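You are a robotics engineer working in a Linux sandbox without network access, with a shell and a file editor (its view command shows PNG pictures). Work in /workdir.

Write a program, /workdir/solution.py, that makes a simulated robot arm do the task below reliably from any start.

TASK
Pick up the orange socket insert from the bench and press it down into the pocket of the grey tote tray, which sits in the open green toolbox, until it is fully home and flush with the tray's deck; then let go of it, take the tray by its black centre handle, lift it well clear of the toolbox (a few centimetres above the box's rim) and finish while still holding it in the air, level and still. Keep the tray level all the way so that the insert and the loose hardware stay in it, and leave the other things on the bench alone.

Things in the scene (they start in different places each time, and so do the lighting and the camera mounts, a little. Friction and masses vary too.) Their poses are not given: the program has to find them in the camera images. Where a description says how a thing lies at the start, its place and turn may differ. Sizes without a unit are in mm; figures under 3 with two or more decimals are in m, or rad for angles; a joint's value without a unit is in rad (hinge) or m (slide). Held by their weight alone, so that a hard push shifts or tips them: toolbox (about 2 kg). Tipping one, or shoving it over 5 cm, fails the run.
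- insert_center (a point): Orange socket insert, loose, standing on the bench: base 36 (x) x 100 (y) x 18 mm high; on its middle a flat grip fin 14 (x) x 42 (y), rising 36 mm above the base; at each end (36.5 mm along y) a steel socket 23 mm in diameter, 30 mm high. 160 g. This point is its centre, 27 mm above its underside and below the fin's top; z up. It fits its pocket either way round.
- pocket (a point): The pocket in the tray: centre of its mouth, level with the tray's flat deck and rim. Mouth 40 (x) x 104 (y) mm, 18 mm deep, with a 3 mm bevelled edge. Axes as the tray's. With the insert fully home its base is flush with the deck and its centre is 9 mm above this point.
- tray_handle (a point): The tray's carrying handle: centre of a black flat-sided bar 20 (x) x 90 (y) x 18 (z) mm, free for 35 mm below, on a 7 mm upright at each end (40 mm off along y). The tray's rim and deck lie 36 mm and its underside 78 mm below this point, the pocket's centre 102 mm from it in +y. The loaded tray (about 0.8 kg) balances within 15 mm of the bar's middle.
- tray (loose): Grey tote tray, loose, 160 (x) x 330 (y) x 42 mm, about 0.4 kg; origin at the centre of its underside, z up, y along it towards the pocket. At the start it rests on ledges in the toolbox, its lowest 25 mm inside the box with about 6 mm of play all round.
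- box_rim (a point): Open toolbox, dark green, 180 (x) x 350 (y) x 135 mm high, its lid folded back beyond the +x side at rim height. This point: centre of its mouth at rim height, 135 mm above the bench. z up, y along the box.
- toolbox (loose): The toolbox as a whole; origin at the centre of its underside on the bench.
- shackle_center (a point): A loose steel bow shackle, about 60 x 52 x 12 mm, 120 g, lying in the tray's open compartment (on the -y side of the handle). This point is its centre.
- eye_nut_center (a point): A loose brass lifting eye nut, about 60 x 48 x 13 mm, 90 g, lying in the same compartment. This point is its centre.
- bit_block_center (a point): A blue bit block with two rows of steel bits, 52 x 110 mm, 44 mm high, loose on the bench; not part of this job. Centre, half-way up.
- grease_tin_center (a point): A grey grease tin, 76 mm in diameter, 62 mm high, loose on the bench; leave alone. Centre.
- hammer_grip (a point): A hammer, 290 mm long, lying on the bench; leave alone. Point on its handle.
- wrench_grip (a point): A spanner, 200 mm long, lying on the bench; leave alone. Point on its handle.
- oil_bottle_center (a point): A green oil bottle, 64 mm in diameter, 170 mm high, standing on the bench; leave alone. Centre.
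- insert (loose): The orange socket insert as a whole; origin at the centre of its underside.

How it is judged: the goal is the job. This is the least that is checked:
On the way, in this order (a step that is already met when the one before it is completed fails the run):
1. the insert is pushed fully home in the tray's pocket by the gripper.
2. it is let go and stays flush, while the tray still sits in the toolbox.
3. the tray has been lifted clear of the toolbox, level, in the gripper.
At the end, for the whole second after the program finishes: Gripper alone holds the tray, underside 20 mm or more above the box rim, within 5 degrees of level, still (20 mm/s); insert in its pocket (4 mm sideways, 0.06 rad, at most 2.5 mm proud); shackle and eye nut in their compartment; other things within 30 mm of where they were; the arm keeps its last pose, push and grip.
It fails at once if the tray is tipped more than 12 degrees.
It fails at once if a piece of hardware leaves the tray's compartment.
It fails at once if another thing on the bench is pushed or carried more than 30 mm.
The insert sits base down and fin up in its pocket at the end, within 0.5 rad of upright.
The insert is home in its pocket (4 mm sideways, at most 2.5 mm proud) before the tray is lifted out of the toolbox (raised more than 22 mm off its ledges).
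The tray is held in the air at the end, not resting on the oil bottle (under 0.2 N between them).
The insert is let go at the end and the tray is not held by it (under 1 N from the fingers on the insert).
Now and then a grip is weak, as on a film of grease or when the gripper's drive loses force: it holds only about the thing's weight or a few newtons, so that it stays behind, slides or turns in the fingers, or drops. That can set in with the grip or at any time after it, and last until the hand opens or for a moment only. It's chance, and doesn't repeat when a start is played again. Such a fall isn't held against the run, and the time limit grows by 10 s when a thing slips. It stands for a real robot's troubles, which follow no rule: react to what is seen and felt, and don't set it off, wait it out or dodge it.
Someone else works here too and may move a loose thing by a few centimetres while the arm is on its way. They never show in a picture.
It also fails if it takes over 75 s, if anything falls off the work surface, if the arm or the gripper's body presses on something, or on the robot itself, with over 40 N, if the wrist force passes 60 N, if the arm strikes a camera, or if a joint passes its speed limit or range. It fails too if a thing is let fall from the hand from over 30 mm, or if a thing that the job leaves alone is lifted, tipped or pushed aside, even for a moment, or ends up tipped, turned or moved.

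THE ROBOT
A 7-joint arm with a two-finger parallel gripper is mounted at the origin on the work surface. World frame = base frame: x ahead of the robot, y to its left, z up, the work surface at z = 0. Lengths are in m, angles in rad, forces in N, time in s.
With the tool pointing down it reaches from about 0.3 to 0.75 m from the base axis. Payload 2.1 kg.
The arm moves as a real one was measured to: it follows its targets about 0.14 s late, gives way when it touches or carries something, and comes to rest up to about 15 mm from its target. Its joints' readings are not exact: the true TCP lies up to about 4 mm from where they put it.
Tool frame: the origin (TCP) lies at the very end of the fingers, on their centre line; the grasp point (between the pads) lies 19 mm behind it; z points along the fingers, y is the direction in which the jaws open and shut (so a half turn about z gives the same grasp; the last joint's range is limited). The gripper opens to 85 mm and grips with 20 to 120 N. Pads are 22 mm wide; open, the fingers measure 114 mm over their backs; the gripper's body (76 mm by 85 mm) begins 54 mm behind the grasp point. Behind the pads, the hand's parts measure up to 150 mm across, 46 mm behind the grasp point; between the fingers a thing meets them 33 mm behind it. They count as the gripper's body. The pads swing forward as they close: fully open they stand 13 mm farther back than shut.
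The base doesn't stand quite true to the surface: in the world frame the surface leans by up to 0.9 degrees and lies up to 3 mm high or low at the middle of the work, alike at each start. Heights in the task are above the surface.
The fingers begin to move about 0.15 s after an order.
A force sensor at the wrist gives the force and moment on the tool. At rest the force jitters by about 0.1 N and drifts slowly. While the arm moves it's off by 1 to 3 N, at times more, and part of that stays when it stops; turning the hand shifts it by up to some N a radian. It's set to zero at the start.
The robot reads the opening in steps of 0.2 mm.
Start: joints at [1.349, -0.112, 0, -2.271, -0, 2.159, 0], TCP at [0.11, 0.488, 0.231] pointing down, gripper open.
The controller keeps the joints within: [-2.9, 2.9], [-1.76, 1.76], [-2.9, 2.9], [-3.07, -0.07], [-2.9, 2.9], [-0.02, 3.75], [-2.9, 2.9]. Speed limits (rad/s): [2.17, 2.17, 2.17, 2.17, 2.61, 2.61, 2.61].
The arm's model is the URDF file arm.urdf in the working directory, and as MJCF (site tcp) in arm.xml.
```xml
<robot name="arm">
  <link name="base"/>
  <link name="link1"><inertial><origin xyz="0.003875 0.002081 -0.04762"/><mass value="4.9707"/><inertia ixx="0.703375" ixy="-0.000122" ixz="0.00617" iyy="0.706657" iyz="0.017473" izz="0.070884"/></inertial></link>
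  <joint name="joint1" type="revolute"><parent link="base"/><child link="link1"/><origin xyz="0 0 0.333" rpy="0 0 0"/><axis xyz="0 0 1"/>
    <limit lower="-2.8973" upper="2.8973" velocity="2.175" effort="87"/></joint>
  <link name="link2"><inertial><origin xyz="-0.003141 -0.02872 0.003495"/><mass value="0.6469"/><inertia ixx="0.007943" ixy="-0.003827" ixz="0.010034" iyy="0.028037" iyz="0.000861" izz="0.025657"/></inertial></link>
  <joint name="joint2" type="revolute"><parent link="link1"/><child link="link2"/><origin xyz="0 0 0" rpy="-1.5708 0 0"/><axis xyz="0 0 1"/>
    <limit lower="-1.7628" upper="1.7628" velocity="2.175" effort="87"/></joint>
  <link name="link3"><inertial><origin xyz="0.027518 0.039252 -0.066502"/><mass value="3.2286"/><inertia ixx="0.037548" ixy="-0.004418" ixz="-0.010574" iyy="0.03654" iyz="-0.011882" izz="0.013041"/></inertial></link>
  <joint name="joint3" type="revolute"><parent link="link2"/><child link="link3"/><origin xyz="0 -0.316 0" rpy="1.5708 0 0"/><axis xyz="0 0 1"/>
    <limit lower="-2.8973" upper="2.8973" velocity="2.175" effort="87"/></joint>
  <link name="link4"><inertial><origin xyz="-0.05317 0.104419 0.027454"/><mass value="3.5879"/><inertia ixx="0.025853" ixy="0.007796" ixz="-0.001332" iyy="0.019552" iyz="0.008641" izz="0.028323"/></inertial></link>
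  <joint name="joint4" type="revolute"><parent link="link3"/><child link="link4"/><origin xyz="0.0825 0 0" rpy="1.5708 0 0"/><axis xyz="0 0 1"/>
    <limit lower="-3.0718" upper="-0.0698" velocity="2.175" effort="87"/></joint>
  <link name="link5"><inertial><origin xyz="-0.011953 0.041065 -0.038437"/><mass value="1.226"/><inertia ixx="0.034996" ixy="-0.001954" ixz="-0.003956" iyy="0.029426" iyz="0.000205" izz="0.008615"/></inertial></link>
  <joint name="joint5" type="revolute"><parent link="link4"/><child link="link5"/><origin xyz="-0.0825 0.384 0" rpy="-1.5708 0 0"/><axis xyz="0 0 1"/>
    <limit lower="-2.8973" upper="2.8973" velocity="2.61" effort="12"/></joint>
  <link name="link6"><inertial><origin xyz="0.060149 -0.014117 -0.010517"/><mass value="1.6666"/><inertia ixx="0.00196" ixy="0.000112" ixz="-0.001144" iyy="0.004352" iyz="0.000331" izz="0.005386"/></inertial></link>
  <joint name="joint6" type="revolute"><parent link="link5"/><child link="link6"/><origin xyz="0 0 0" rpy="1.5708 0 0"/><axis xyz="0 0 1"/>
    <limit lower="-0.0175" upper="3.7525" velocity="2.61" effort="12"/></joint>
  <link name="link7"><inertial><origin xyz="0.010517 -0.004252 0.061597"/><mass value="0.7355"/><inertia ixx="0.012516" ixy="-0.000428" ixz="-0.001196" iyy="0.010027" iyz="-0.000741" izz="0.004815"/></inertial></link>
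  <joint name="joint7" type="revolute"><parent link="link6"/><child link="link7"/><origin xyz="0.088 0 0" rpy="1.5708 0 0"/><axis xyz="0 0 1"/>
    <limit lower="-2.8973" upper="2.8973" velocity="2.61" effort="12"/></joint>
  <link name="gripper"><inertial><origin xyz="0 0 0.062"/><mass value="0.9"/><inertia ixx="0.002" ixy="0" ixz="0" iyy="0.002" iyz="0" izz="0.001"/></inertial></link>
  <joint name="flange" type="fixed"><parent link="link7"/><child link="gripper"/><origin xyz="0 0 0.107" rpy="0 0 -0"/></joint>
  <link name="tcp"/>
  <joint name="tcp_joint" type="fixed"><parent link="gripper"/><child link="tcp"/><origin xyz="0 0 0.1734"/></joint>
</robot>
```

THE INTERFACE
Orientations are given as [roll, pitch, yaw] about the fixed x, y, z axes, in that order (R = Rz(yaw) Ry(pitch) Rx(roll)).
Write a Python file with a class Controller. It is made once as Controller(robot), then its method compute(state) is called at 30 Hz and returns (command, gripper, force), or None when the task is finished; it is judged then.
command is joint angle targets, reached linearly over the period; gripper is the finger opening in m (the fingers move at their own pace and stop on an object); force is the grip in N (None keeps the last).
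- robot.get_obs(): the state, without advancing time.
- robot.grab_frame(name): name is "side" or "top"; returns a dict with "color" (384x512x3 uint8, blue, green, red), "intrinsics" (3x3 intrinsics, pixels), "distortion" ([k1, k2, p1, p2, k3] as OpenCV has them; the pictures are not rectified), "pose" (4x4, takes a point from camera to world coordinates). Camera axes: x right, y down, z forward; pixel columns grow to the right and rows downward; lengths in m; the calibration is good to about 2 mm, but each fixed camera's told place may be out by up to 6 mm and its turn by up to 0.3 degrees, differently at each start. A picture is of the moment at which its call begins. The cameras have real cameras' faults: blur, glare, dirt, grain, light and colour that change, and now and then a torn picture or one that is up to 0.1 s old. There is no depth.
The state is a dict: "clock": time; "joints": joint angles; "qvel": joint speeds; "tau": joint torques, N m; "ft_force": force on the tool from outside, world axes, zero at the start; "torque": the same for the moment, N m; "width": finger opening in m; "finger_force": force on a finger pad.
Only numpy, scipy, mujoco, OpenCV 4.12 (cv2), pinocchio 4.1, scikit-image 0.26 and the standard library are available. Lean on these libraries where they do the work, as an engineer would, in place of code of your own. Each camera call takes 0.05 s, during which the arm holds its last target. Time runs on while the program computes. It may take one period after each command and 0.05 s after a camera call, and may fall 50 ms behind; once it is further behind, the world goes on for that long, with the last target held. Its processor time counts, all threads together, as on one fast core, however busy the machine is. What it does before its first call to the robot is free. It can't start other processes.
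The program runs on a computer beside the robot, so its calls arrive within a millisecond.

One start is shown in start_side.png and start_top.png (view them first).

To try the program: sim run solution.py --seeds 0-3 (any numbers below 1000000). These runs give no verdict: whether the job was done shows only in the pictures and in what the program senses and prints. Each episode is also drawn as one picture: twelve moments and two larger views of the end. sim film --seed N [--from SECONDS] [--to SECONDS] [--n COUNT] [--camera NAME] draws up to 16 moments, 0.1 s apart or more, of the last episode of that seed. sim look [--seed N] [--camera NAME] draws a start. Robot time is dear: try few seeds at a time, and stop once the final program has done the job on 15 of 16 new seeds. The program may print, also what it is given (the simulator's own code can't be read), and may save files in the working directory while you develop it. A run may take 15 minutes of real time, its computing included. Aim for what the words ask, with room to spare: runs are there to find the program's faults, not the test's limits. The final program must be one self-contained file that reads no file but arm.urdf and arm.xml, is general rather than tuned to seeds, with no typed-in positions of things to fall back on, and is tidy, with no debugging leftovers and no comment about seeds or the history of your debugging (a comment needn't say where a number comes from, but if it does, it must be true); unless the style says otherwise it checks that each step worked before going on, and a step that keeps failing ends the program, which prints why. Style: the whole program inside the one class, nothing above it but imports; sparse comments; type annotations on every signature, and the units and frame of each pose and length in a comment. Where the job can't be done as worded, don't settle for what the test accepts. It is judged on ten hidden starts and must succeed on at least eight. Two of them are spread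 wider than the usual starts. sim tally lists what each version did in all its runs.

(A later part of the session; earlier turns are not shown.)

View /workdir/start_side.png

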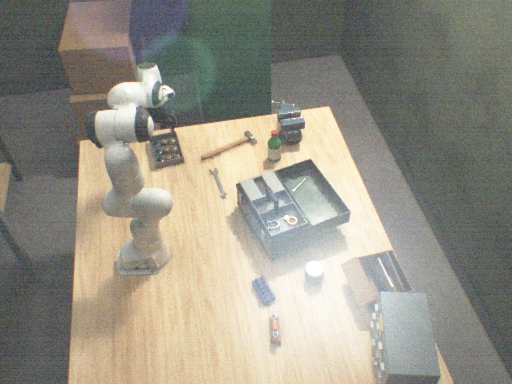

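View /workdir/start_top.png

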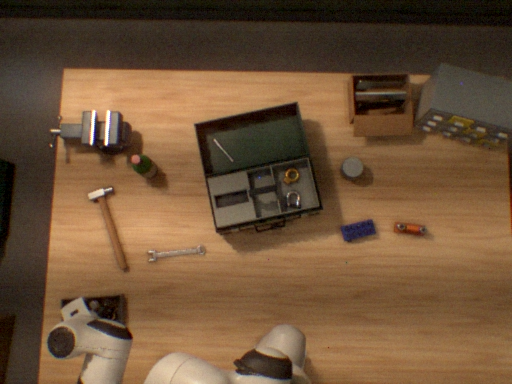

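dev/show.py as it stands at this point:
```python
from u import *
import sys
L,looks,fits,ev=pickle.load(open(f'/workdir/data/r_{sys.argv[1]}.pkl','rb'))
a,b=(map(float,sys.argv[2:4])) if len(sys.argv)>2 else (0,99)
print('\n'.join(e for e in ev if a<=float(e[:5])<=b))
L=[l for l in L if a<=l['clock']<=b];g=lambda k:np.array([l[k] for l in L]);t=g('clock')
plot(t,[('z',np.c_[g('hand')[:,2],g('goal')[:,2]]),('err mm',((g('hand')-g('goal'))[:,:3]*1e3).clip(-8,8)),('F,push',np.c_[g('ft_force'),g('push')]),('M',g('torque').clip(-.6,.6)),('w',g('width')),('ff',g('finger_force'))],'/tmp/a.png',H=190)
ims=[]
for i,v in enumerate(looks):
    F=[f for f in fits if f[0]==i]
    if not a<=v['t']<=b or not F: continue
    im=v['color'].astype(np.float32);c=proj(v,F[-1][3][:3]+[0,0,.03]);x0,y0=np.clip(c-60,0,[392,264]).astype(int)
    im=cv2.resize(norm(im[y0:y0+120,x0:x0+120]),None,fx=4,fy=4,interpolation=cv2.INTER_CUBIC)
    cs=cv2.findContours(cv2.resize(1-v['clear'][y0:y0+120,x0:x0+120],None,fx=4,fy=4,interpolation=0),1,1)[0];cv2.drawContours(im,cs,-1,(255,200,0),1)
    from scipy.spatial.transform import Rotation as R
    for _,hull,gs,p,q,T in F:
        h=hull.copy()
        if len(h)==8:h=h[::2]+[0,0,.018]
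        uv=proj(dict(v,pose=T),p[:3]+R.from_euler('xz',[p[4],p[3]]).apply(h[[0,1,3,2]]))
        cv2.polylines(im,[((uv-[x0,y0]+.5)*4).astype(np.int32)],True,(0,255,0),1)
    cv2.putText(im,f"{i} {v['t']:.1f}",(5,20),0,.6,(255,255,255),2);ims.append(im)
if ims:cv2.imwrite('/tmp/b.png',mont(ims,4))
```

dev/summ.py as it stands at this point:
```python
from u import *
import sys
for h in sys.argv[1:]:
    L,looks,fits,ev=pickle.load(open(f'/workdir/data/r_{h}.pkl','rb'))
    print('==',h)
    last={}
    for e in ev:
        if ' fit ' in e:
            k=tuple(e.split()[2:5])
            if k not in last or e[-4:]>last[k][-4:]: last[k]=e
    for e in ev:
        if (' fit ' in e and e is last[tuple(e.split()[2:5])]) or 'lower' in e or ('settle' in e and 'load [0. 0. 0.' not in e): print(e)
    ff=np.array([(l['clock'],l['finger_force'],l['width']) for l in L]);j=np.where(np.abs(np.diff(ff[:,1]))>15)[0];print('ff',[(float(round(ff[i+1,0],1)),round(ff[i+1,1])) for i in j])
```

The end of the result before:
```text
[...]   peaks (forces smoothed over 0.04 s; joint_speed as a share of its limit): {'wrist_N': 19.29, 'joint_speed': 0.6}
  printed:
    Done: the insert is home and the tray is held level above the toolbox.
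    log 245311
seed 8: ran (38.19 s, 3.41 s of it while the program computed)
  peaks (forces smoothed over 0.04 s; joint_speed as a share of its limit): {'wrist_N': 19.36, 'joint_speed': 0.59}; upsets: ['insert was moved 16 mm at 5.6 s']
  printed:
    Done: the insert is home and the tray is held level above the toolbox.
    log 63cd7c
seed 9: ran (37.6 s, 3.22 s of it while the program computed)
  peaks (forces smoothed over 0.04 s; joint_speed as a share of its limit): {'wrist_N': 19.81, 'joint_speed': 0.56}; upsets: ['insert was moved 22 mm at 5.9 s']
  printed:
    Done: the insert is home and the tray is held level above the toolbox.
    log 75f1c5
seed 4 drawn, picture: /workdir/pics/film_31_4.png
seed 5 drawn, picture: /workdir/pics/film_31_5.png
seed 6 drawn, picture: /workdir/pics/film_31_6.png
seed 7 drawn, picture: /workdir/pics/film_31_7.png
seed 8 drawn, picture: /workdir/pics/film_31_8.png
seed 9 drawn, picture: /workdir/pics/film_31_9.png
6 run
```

```bash
cd /workdir/dev; python - <<'E'
s=open('summ.py').read()
s=s.replace("k=tuple(e.split()[2:5])","k=key(e)").replace("last[tuple(e.split()[2:5])]","last[key(e)]").replace("for h in","key=lambda e:tuple(e.split()[2:5])\nfor h in").replace("if (' fit ' in e and e is","if (' fit ' in e and float(e[:5])>1 and e is")
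open('summ.py','w').write(s)
E
python summ.py 438618 a4cf44 fc391f 245311 63cd7c 75f1c5 | cut -c1-190 | grep -v '0.04  4. '; python show.py fc391f 10 45 >/dev/null
```

View /tmp/b.png

```text
== 438618
  6.7 fit 2 side insert [ 476.1 -360.8    0.  -106.     0. ] moved [-0.6 -4.9  0.   2.5  0. ] q=0.65
 10.8 settle [ 474.  -356.9   39.9 -118.4    0. ] err [-0.5  0.4 -0.2 -0. ] [ 4.41  3.46 -1.56  0.29 -0.08 -0.07] load [-0.432 -0.269 -1.84   0.017  0.034  0.003] w 0.012862 60.5
 14.4 fit 3 side tray [ 535.4   74.8  110.  -258.1    0. ] moved [0.1 1.1 0.  0.  0. ] q=0.50
 16.9 lower [0.158 0.025 4.   ] True [ 515.1  185.9  183.7 -258.9    0. ] [-0.6   0.16  4.94 -0.11  0.28 -0.02] push 0.0
 17.1 fit 4 side tray [ 535.2   74.8  110.  -255.6    0. ] moved [0.1 1.5 0.  0.  0. ] q=0.51
 17.1 fit 4 side insert [ 510.1  190.3  152.  -276.5    0. ] moved [ -7.8  -5.4   0.  -17.6   0. ] q=0.50
 20.9 lower [0.144 0.02  8.   ] True [ 567.1  169.6  165.1 -257.3    0. ] [ 0.35  1.05  8.44  0.09  0.09 -0.01] push -6.7
 21.4 lower [ 0.144  0.02  20.   ] True [ 567.   169.5  164.7 -257.3    0. ] [ 0.    0.57 20.28 -0.02  0.35 -0.01] push -17.5
 24.0 fit 5 side tray [ 541.7   73.8  110.  -256.8    0. ] moved [0.3 1.5 0.  0.  0. ] q=0.56
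 24.0 fit 5 side insert [ 567.   170.   134.  -273.2    0. ] moved [ -0.7  -2.4   0.  -16.3   0. ] q=0.40
 25.9 fit 6 side tray [ 541.8   73.4  110.  -254.3    0. ] moved [0.3 2.1 0.  0.  0. ] q=0.57
 30.8 settle [ 541.4   73.4  177.9 -255.     0. ] err [-0.5 -0.1 -0.2  0. ] [ 4.74  3.44 -7.84  0.34 -0.1  -0.07] load [-0.002  0.249 -7.922  0.072  0.015  0.001] w 0.01853 108.0
 30.8 fit 7 side tray [ 540.9   73.3  119.4 -260.8    3.7] moved [-0.4  0.  -2.4 -6.5  3.7] q=0.27
 32.7 settle [ 542.    73.4  241.  -255.     0. ] err [ 0.1 -0.  -0.1 -0. ] [ 4.62  3.14 -7.88  0.21 -0.1  -0.06] load [-0.124 -0.05  -7.967 -0.056  0.008  0.007] w 0.01853 108.0
 32.7 fit 8 side tray [ 541.8   73.4  184.5 -246.8   18.1] moved [-0.1  0.  -0.4  7.5 18.1] q=0.24
 33.2 fit 9 side tray [ 541.8   73.4  184.3 -245.6   17.1] moved [-0.1  0.  -0.6  8.7 17.1] q=0.22
ff [(9.6, 60), (22.0, 1), (29.3, 107)]
== a4cf44
  6.3 fit 2 side insert [ 575.8 -135.1    0.  -402.7    0. ] moved [ 2.   4.5  0.  -2.   0. ] q=0.50
 10.5 settle [ 574.1 -131.6   39.8 2722.3    0. ] err [-0.5  0.1 -0.2  0. ] [ 0.46  0.11 -1.66  0.02 -0.01  0.  ] load [-0.075  0.161 -1.934  0.     0.009  0.013] w 0.012862 60.5
 13.8 fit 3 side tray [ 518.1  208.9  110.  -291.3    0. ] moved [-0.3  0.6  0.   0.   0. ] q=0.47
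 16.5 lower [0.158 0.025 4.   ] True [ 501.8  320.8  183.6 2849.4    0. ] [-0.18 -0.96  4.45 -0.25  0.23  0.02] push -0.8
 16.6 fit 4 side tray [ 519.3  210.6  110.  -291.5    0. ] moved [1.  4.1 0.  0.  0. ] q=0.30
 16.6 fit 4 side insert [ 496.5  308.1  152.  2892.3    0. ] moved [-3.9 -7.8  0.  42.9  0. ] q=0.47
 19.5 lower [0.144 0.02  8.   ] True [ 547.9  299.4  182.2 2851.7    0. ] [-1.29  1.1   8.73 -0.15  0.58 -0.07] push -5.0
 22.6 lower [0.144 0.02  8.   ] True [ 551.4  302.5  165.  2851.1    0. ] [-0.16 -0.24  8.32 -0.09  0.17 -0.01] push -6.7
 23.1 lower [ 0.144  0.02  20.   ] True [ 551.2  302.4  164.5 2851.1    0. ] [ 0.13 -0.85 20.74 -0.23  0.26  0.01] push -18.3
 25.7 fit 5 side tray [ 522.2  208.8  110.  -292.7    0. ] moved [0.4 0.8 0.  0.  0. ] q=0.49
 25.7 fit 5 side insert [ 552.1  307.2  134.  2805.9    0. ] moved [ -1.   -4.1   0.  -43.    0. ] q=0.31
 27.6 fit 6 side tray [ 521.6  208.   110.  -295.5    0. ] moved [0.1 1.  0.  0.  0. ] q=0.53
 32.8 settle [ 521.1  207.8  178.  2847.     0. ] err [-0.4 -0.2  0.  -0. ] [ 0.16 -0.03 -7.33  0.03  0.03  0.  ] load [-0.009  0.046 -7.269  0.027  0.018  0.004] w 0.01853 108.1
 32.8 fit 7 side tray [ 521.2  207.8  120.7 -294.6   -4.6] moved [ 0.   0.  -1.3  0.9 -4.6] q=0.29
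 34.7 settle [ 521.6  208.1  241.  2847.     0. ] err [ 0.1  0.   0.  -0. ] [ 0.2   0.16 -7.3   0.03  0.01  0.01] load [ 0.027  0.229 -7.241  0.036 -0.004  0.009] w 0.01853 108.2
 34.7 fit 8 side tray [ 521.9  208.   184.7 -288.9   -4.3] moved [ 0.2  0.  -0.3  6.6 -4.3] q=0.26
 35.2 fit 9 side tray [ 521.9  208.   184.1 -288.5   -9.2] moved [ 0.2  0.  -0.9  7.  -9.2] q=0.24
ff [(9.2, 61), (23.7, 0), (31.3, 107)]
== fc391f
  6.6 fit 2 side insert [ 489.1 -290.2    0.  -321.2    0. ] moved [-0.2 -0.2  0.   1.4  0. ] q=0.59
 10.8 settle [ 489.7 -288.5   40.  -320.2    0. ] err [-0.4  0.2  0.   0. ] [-3.07 -6.19 -1.3  -0.01  0.12  0.21] load [-0.19  -0.057 -1.842  0.005  0.018  0.001] w 0.012862 60.6
 14.3 fit 3 side tray [609.  157.1 110.  -81.7   0. ] moved [ 1.1 -2.7  0.  -4.4  0. ] q=0.44
 16.9 lower [0.158 0.025 4.   ] True [570.2 263.9 183.4 -80.9   0. ] [-1.44 -0.7   4.82 -0.13  0.51  0.01] push 0.0
 17.1 fit 4 side tray [609.7 158.5 110.  -82.9   0. ] moved [0.6 0.9 0.  0.  0. ] q=0.48
 17.1 fit 4 side insert [572.7 268.2 152.  -64.4   0. ] moved [ 2.  -0.8  0.  16.5  0. ] q=0.59
 20.8 lower [0.143 0.02  8.   ] True [614.  255.5 164.8 -82.2   0. ] [-1.8  -1.14  8.21 -0.17  0.55  0.02] push -6.7
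 21.3 lower [ 0.143  0.02  20.   ] True [613.8 255.4 164.4 -82.2   0. ] [-2.74 -1.46 20.51 -0.28  0.88  0.02] push -17.5
 24.4 fit 5 side tray [606.8 157.9 110.  -81.8   0. ] moved [0.2 0.9 0.  0.  0. ] q=0.54
 24.4 fit 5 side insert [612.5 253.4 134.  -57.2   0. ] moved [-1.8  3.8  0.  24.5  0. ] q=0.33
 28.6 fit 6 top tray [607.3 157.9 110.  -76.6   0. ] moved [ 0.4 -0.2  0.   0.   0. ] q=0.52
 28.6 fit 7 side tray [606.7 158.4 110.  -85.2   0. ] moved [0.2 1.7 0.  0.  0. ] q=0.60
 28.6 fit 7 side insert [621.6 291.3  98.  -57.    0. ] moved [ 0.1 18.5  0.  11.3  0. ] q=0.34
 28.6 fit 6 top insert [609.3 254.8 152.  -73.4   0. ] moved [ -2.3  -1.7   0.  -22.6   0. ] q=0.55
 34.0 fit 8 side tray [607.5 157.  110.  -82.3   0. ] moved [0.7 1.1 0.  0.  0. ] q=0.55
 38.4 settle [ 607.   156.4  177.7 3059.9    0. ] err [-0.5 -0.1 -0.4  0. ] [-0.45  0.29 -7.94  0.08  0.01 -0.01] load [-0.155 -0.03  -8.288  0.061  0.023 -0.001] w 0.01853 108.0
 38.4 fit 9 side tray [606.4 156.9 120.5 -80.7  10.6] moved [-0.6  0.  -1.1  1.6 10.6] q=0.38
 40.3 settle [ 607.7  156.6  240.8 3059.9    0. ] err [ 0.2  0.1 -0.2 -0. ] [-0.55  0.14 -8.01  0.02 -0.02 -0.01] load [-0.256 -0.182 -8.361 -0.    -0.004 -0.002] w 0.01853 108.2
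 40.3 fit 10 side tray [607.4 157.1 183.8 -84.1   9.8] moved [-0.3  0.  -1.  -1.8  9.8] q=0.42
 40.9 fit 11 side tray [607.4 157.1 183.9 -84.5   8.9] moved [-0.3  0.  -0.9 -2.2  8.9] q=0.42
ff [(9.5, 61), (21.9, 1), (37.0, 107)]
== 245311
  6.9 fit 2 side insert [ 491.1 -327.7    0.   517.2    0. ] moved [ 1.4  9.4  0.  58.6  0. ] q=0.56
 11.2 settle [ 491.7 -325.5   39.6  526.8    0. ] err [-0.5  0.3 -0.4 -0. ] [-2.41 -2.69 -1.79  0.08  0.15 -0.04] load [-0.028  0.383 -1.902  0.017  0.026  0.009] w 0.012862 62.0
 14.7 fit 3 side tray [ 588.1   43.3  110.  -159.4    0. ] moved [-0.   0.2  0.   0.   0. ] q=0.61
 17.2 lower [0.158 0.025 4.   ] True [ 556.9  151.8  183.2 -160.2    0. ] [-1.25 -0.43  6.13 -0.3   0.56 -0.05] push 0.0
 17.3 fit 4 side tray [ 588.1   43.2  110.  -159.7    0. ] moved [-0.3  0.3  0.   0.   0. ] q=0.54
 17.3 fit 4 side insert [ 557.1  156.9  152.  -216.6    0. ] moved [ -0.9   0.    0.  -56.4   0. ] q=0.57
 21.1 lower [0.143 0.02  8.   ] True [ 604.6  139.3  164.7 -158.6    0. ] [-0.19  1.74  8.24  0.2   0.22 -0.05] push -6.7
 21.6 lower [ 0.143  0.02  20.   ] True [ 604.5  139.4  164.1 -158.4    0. ] [-0.59  1.77 20.06  0.04  0.52 -0.05] push -17.5
 24.2 fit 5 side tray [ 588.9   43.8  110.  -158.2    0. ] moved [0.1 0.6 0.  0.  0. ] q=0.58
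 24.2 fit 5 side insert [ 605.   144.   134.  -141.2    0. ] moved [-0.7 -5.5  0.  17.   0. ] q=0.39
 26.1 fit 6 side tray [ 588.4   43.5  110.  -159.5    0. ] moved [-0.2  0.5  0.   0.   0. ] q=0.65
 31.3 settle [ 587.9   43.5  177.7 -158.9    0. ] err [-0.5 -0.  -0.5 -0. ] [-3.7  -2.05 -8.45  0.2   0.13 -0.05] load [-0.181  0.134 -8.37   0.087  0.005  0.006] w 0.018312000000000002 107.
 31.3 fit 7 side tray [ 586.2   43.5  121.1 -159.9   -3.8] moved [-1.6  0.  -0.5 -0.4 -3.8] q=0.30
 33.2 settle [ 588.5   43.5  241.  -158.9    0. ] err [ 0.1  0.  -0.2  0. ] [-3.62 -2.01 -8.56  0.19  0.11 -0.05] load [-0.108  0.177 -8.473  0.081 -0.017  0.008] w 0.018312000000000002 108.
 33.2 fit 8 side tray [ 587.2   43.5  184.1 -164.3   -8.7] moved [-1.3  0.  -0.6 -4.8 -8.7] q=0.32
 33.7 fit 9 side tray [ 587.2   43.5  184.1 -164.6   -9.9] moved [-1.2  0.  -0.7 -5.  -9.9] q=0.32
ff [(10.0, 62), (22.2, 2), (29.8, 107)]
== 63cd7c
  7.1 fit 2 side insert [ 509.7 -369.2    0.   147.2    0. ] moved [ 9.5  3.7  0.  29.7  0. ] q=0.65
  8.2 fit 3 side insert [ 510.1 -369.4    0.   134.6    0. ] moved [  0.4  -0.1   0.  -12.6   0. ] q=0.64
 12.4 settle [ 508.7 -369.5   39.7  147.8    0. ] err [-0.4  0.3 -0.3 -0. ] [ 3.57  8.13 -1.49  0.16  0.07  0.  ] load [ 0.361 -0.239 -1.745 -0.009 -0.009 -0.004] w 0.012862 60.8
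 15.8 fit 4 side tray [639.6  17.5 110.  -41.9   0. ] moved [0.  0.7 0.  0.  0. ] q=0.52
 18.4 lower [0.158 0.025 4.   ] True [596.  121.5 183.  -41.2   0. ] [-0.64  0.17  5.77 -0.01  0.3  -0.02] push 0.0
 18.6 fit 5 side tray [639.   17.9 110.  -39.4   0. ] moved [-0.   1.7  0.   0.   0. ] q=0.51
 18.6 fit 5 side insert [597.2 128.4 152.  -47.1   0. ] moved [ 0.5 -3.2  0.  -5.8  0. ] q=0.64
 21.6 lower [0.143 0.02  8.   ] True [643.  112.8 182.  -43.3   0. ] [-0.31  0.93  8.42 -0.04  0.13 -0.01] push -6.7
 24.7 lower [0.143 0.02  8.   ] True [645.2 117.3 164.5 -41.6   0. ] [-0.38  1.4   8.14  0.15  0.27 -0.01] push -6.7
 25.1 lower [ 0.143  0.02  20.   ] True [645.1 117.3 163.9 -41.6   0. ] [-0.73  1.72 20.92  0.14  0.61 -0.  ] push -15.8
 27.7 fit 6 side tray [639.7  18.4 110.  -40.4   0. ] moved [0.1 0.7 0.  0.  0. ] q=0.62
 27.7 fit 6 side insert [644.3 119.4 134.  -32.    0. ] moved [ 0.5 -1.   0.   8.4  0. ] q=0.42
 29.6 fit 7 side tray [640.3  17.7 110.  -42.6   0. ] moved [1.  0.7 0.  0.  0. ] q=0.62
 34.1 settle [640.   17.7 177.9 -41.9   0. ] err [-0.5 -0.  -0.1 -0. ] [ 4.39  7.64 -7.36  0.22  0.04  0.02] load [-0.085 -0.163 -7.404  0.057  0.012 -0.003] w 0.018312000000000002 107.7
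 34.1 fit 8 side tray [638.7  17.6 121.4 -42.9   8.2] moved [-1.1  0.  -0.5 -0.3  8.2] q=0.35
 36.0 settle [640.7  17.8 240.9 -41.9   0. ] err [ 0.2  0.  -0.2 -0. ] [ 4.39  7.8  -7.48  0.2   0.03  0.02] load [-0.08  -0.002 -7.529  0.038  0.002 -0.002] w 0.018312000000000002 107.8
 36.0 fit 9 side tray [639.3  17.7 184.8 -37.6  11.4] moved [-1.2  0.  -0.   4.9 11.4] q=0.36
 36.6 fit 10 side tray [639.3  17.7 185.  -37.4   9.7] moved [-1.2  0.   0.2  5.2  9.7] q=0.36
ff [(11.2, 61), (25.7, 2), (32.7, 107)]
== 75f1c5
  7.3 fit 2 side insert [ 557.2 -438.     0.   -10.6    0. ] moved [-0.9 -1.6  0.  -1.4  0. ] q=0.65
  8.5 fit 3 side insert [ 557.2 -438.1    0.   -10.2    0. ] moved [-0.  -0.1  0.   0.4  0. ] q=0.66
 13.7 settle [ 554.9 -433.3   39.3  -10.4    0. ] err [-0.3  0.3 -0.7 -0. ] [-4.69  0.64 -1.84  0.17  0.02  0.07] load [-0.039  0.111 -2.224  0.02   0.008 -0.004] w 0.012644 62.3
 17.6 fit 4 side tray [634.4 170.2 110.   56.5   0. ] moved [-0.5  1.   0.   0.   0. ] q=0.46
 20.2 lower [0.158 0.025 4.   ] True [580.9 269.5 185.2  56.1   0. ] [-0.53 -0.34  4.13 -0.19  0.26 -0.01] push -0.8
 20.3 fit 5 side tray [634.6 170.3 110.   55.8   0. ] moved [0.  1.8 0.  0.  0. ] q=0.40
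 20.3 fit 5 side insert [580.5 272.8 152.   88.3   0. ] moved [-0.7  8.3  0.  32.2  0. ] q=0.58
 24.0 lower [0.145 0.02  8.   ] True [629.2 268.9 166.6  56.3   0. ] [-0.78 -0.35  8.11 -0.22  0.38 -0.03] push -3.3
 24.6 lower [ 0.145  0.02  20.   ] True [628.9 268.8 166.2  56.3   0. ] [-0.03 -0.23 20.4  -0.16  0.26 -0.01] push -19.2
 27.2 fit 6 side tray [634.5 170.9 110.   58.1   0. ] moved [-0.2  0.8  0.   0.   0. ] q=0.64
 27.2 fit 6 side insert [628.4 270.4 134.   58.8   0. ] moved [-0.4  2.7  0.   0.7  0. ] q=0.36
 29.2 fit 7 side tray [634.7 170.3 110.   56.    0. ] moved [-0.5  1.2  0.   0.   0. ] q=0.70
 33.6 settle [634.3 170.3 177.8  56.9   0. ] err [-0.5 -0.1 -0.3  0. ] [-4.86  0.11 -8.04  0.12  0.05  0.07] load [-0.523 -0.468 -8.272 -0.031  0.03  -0.006] w 0.01853 108.0
 33.6 fit 8 side tray [634.5 170.2 120.5  56.2   8.7] moved [ 0.3  0.  -1.2  0.2  8.7] q=0.35
 35.5 settle [635.  170.5 240.8  56.9   0. ] err [ 0.2  0.1 -0.2 -0. ] [-4.8   0.23 -8.01  0.04 -0.    0.08] load [-0.468 -0.345 -8.244 -0.113 -0.019  0.001] w 0.01853 107.9
 35.5 fit 9 side tray [635.7 170.4 182.9  55.5   4.6] moved [ 0.8  0.  -1.8 -0.5  4.6] q=0.35
 36.0 fit 10 side tray [635.7 170.4 183.1  54.9   4.2] moved [ 0.8  0.  -1.7 -1.1  4.2] q=0.35
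ff [(11.5, 62), (25.3, 4), (32.2, 107)]
```

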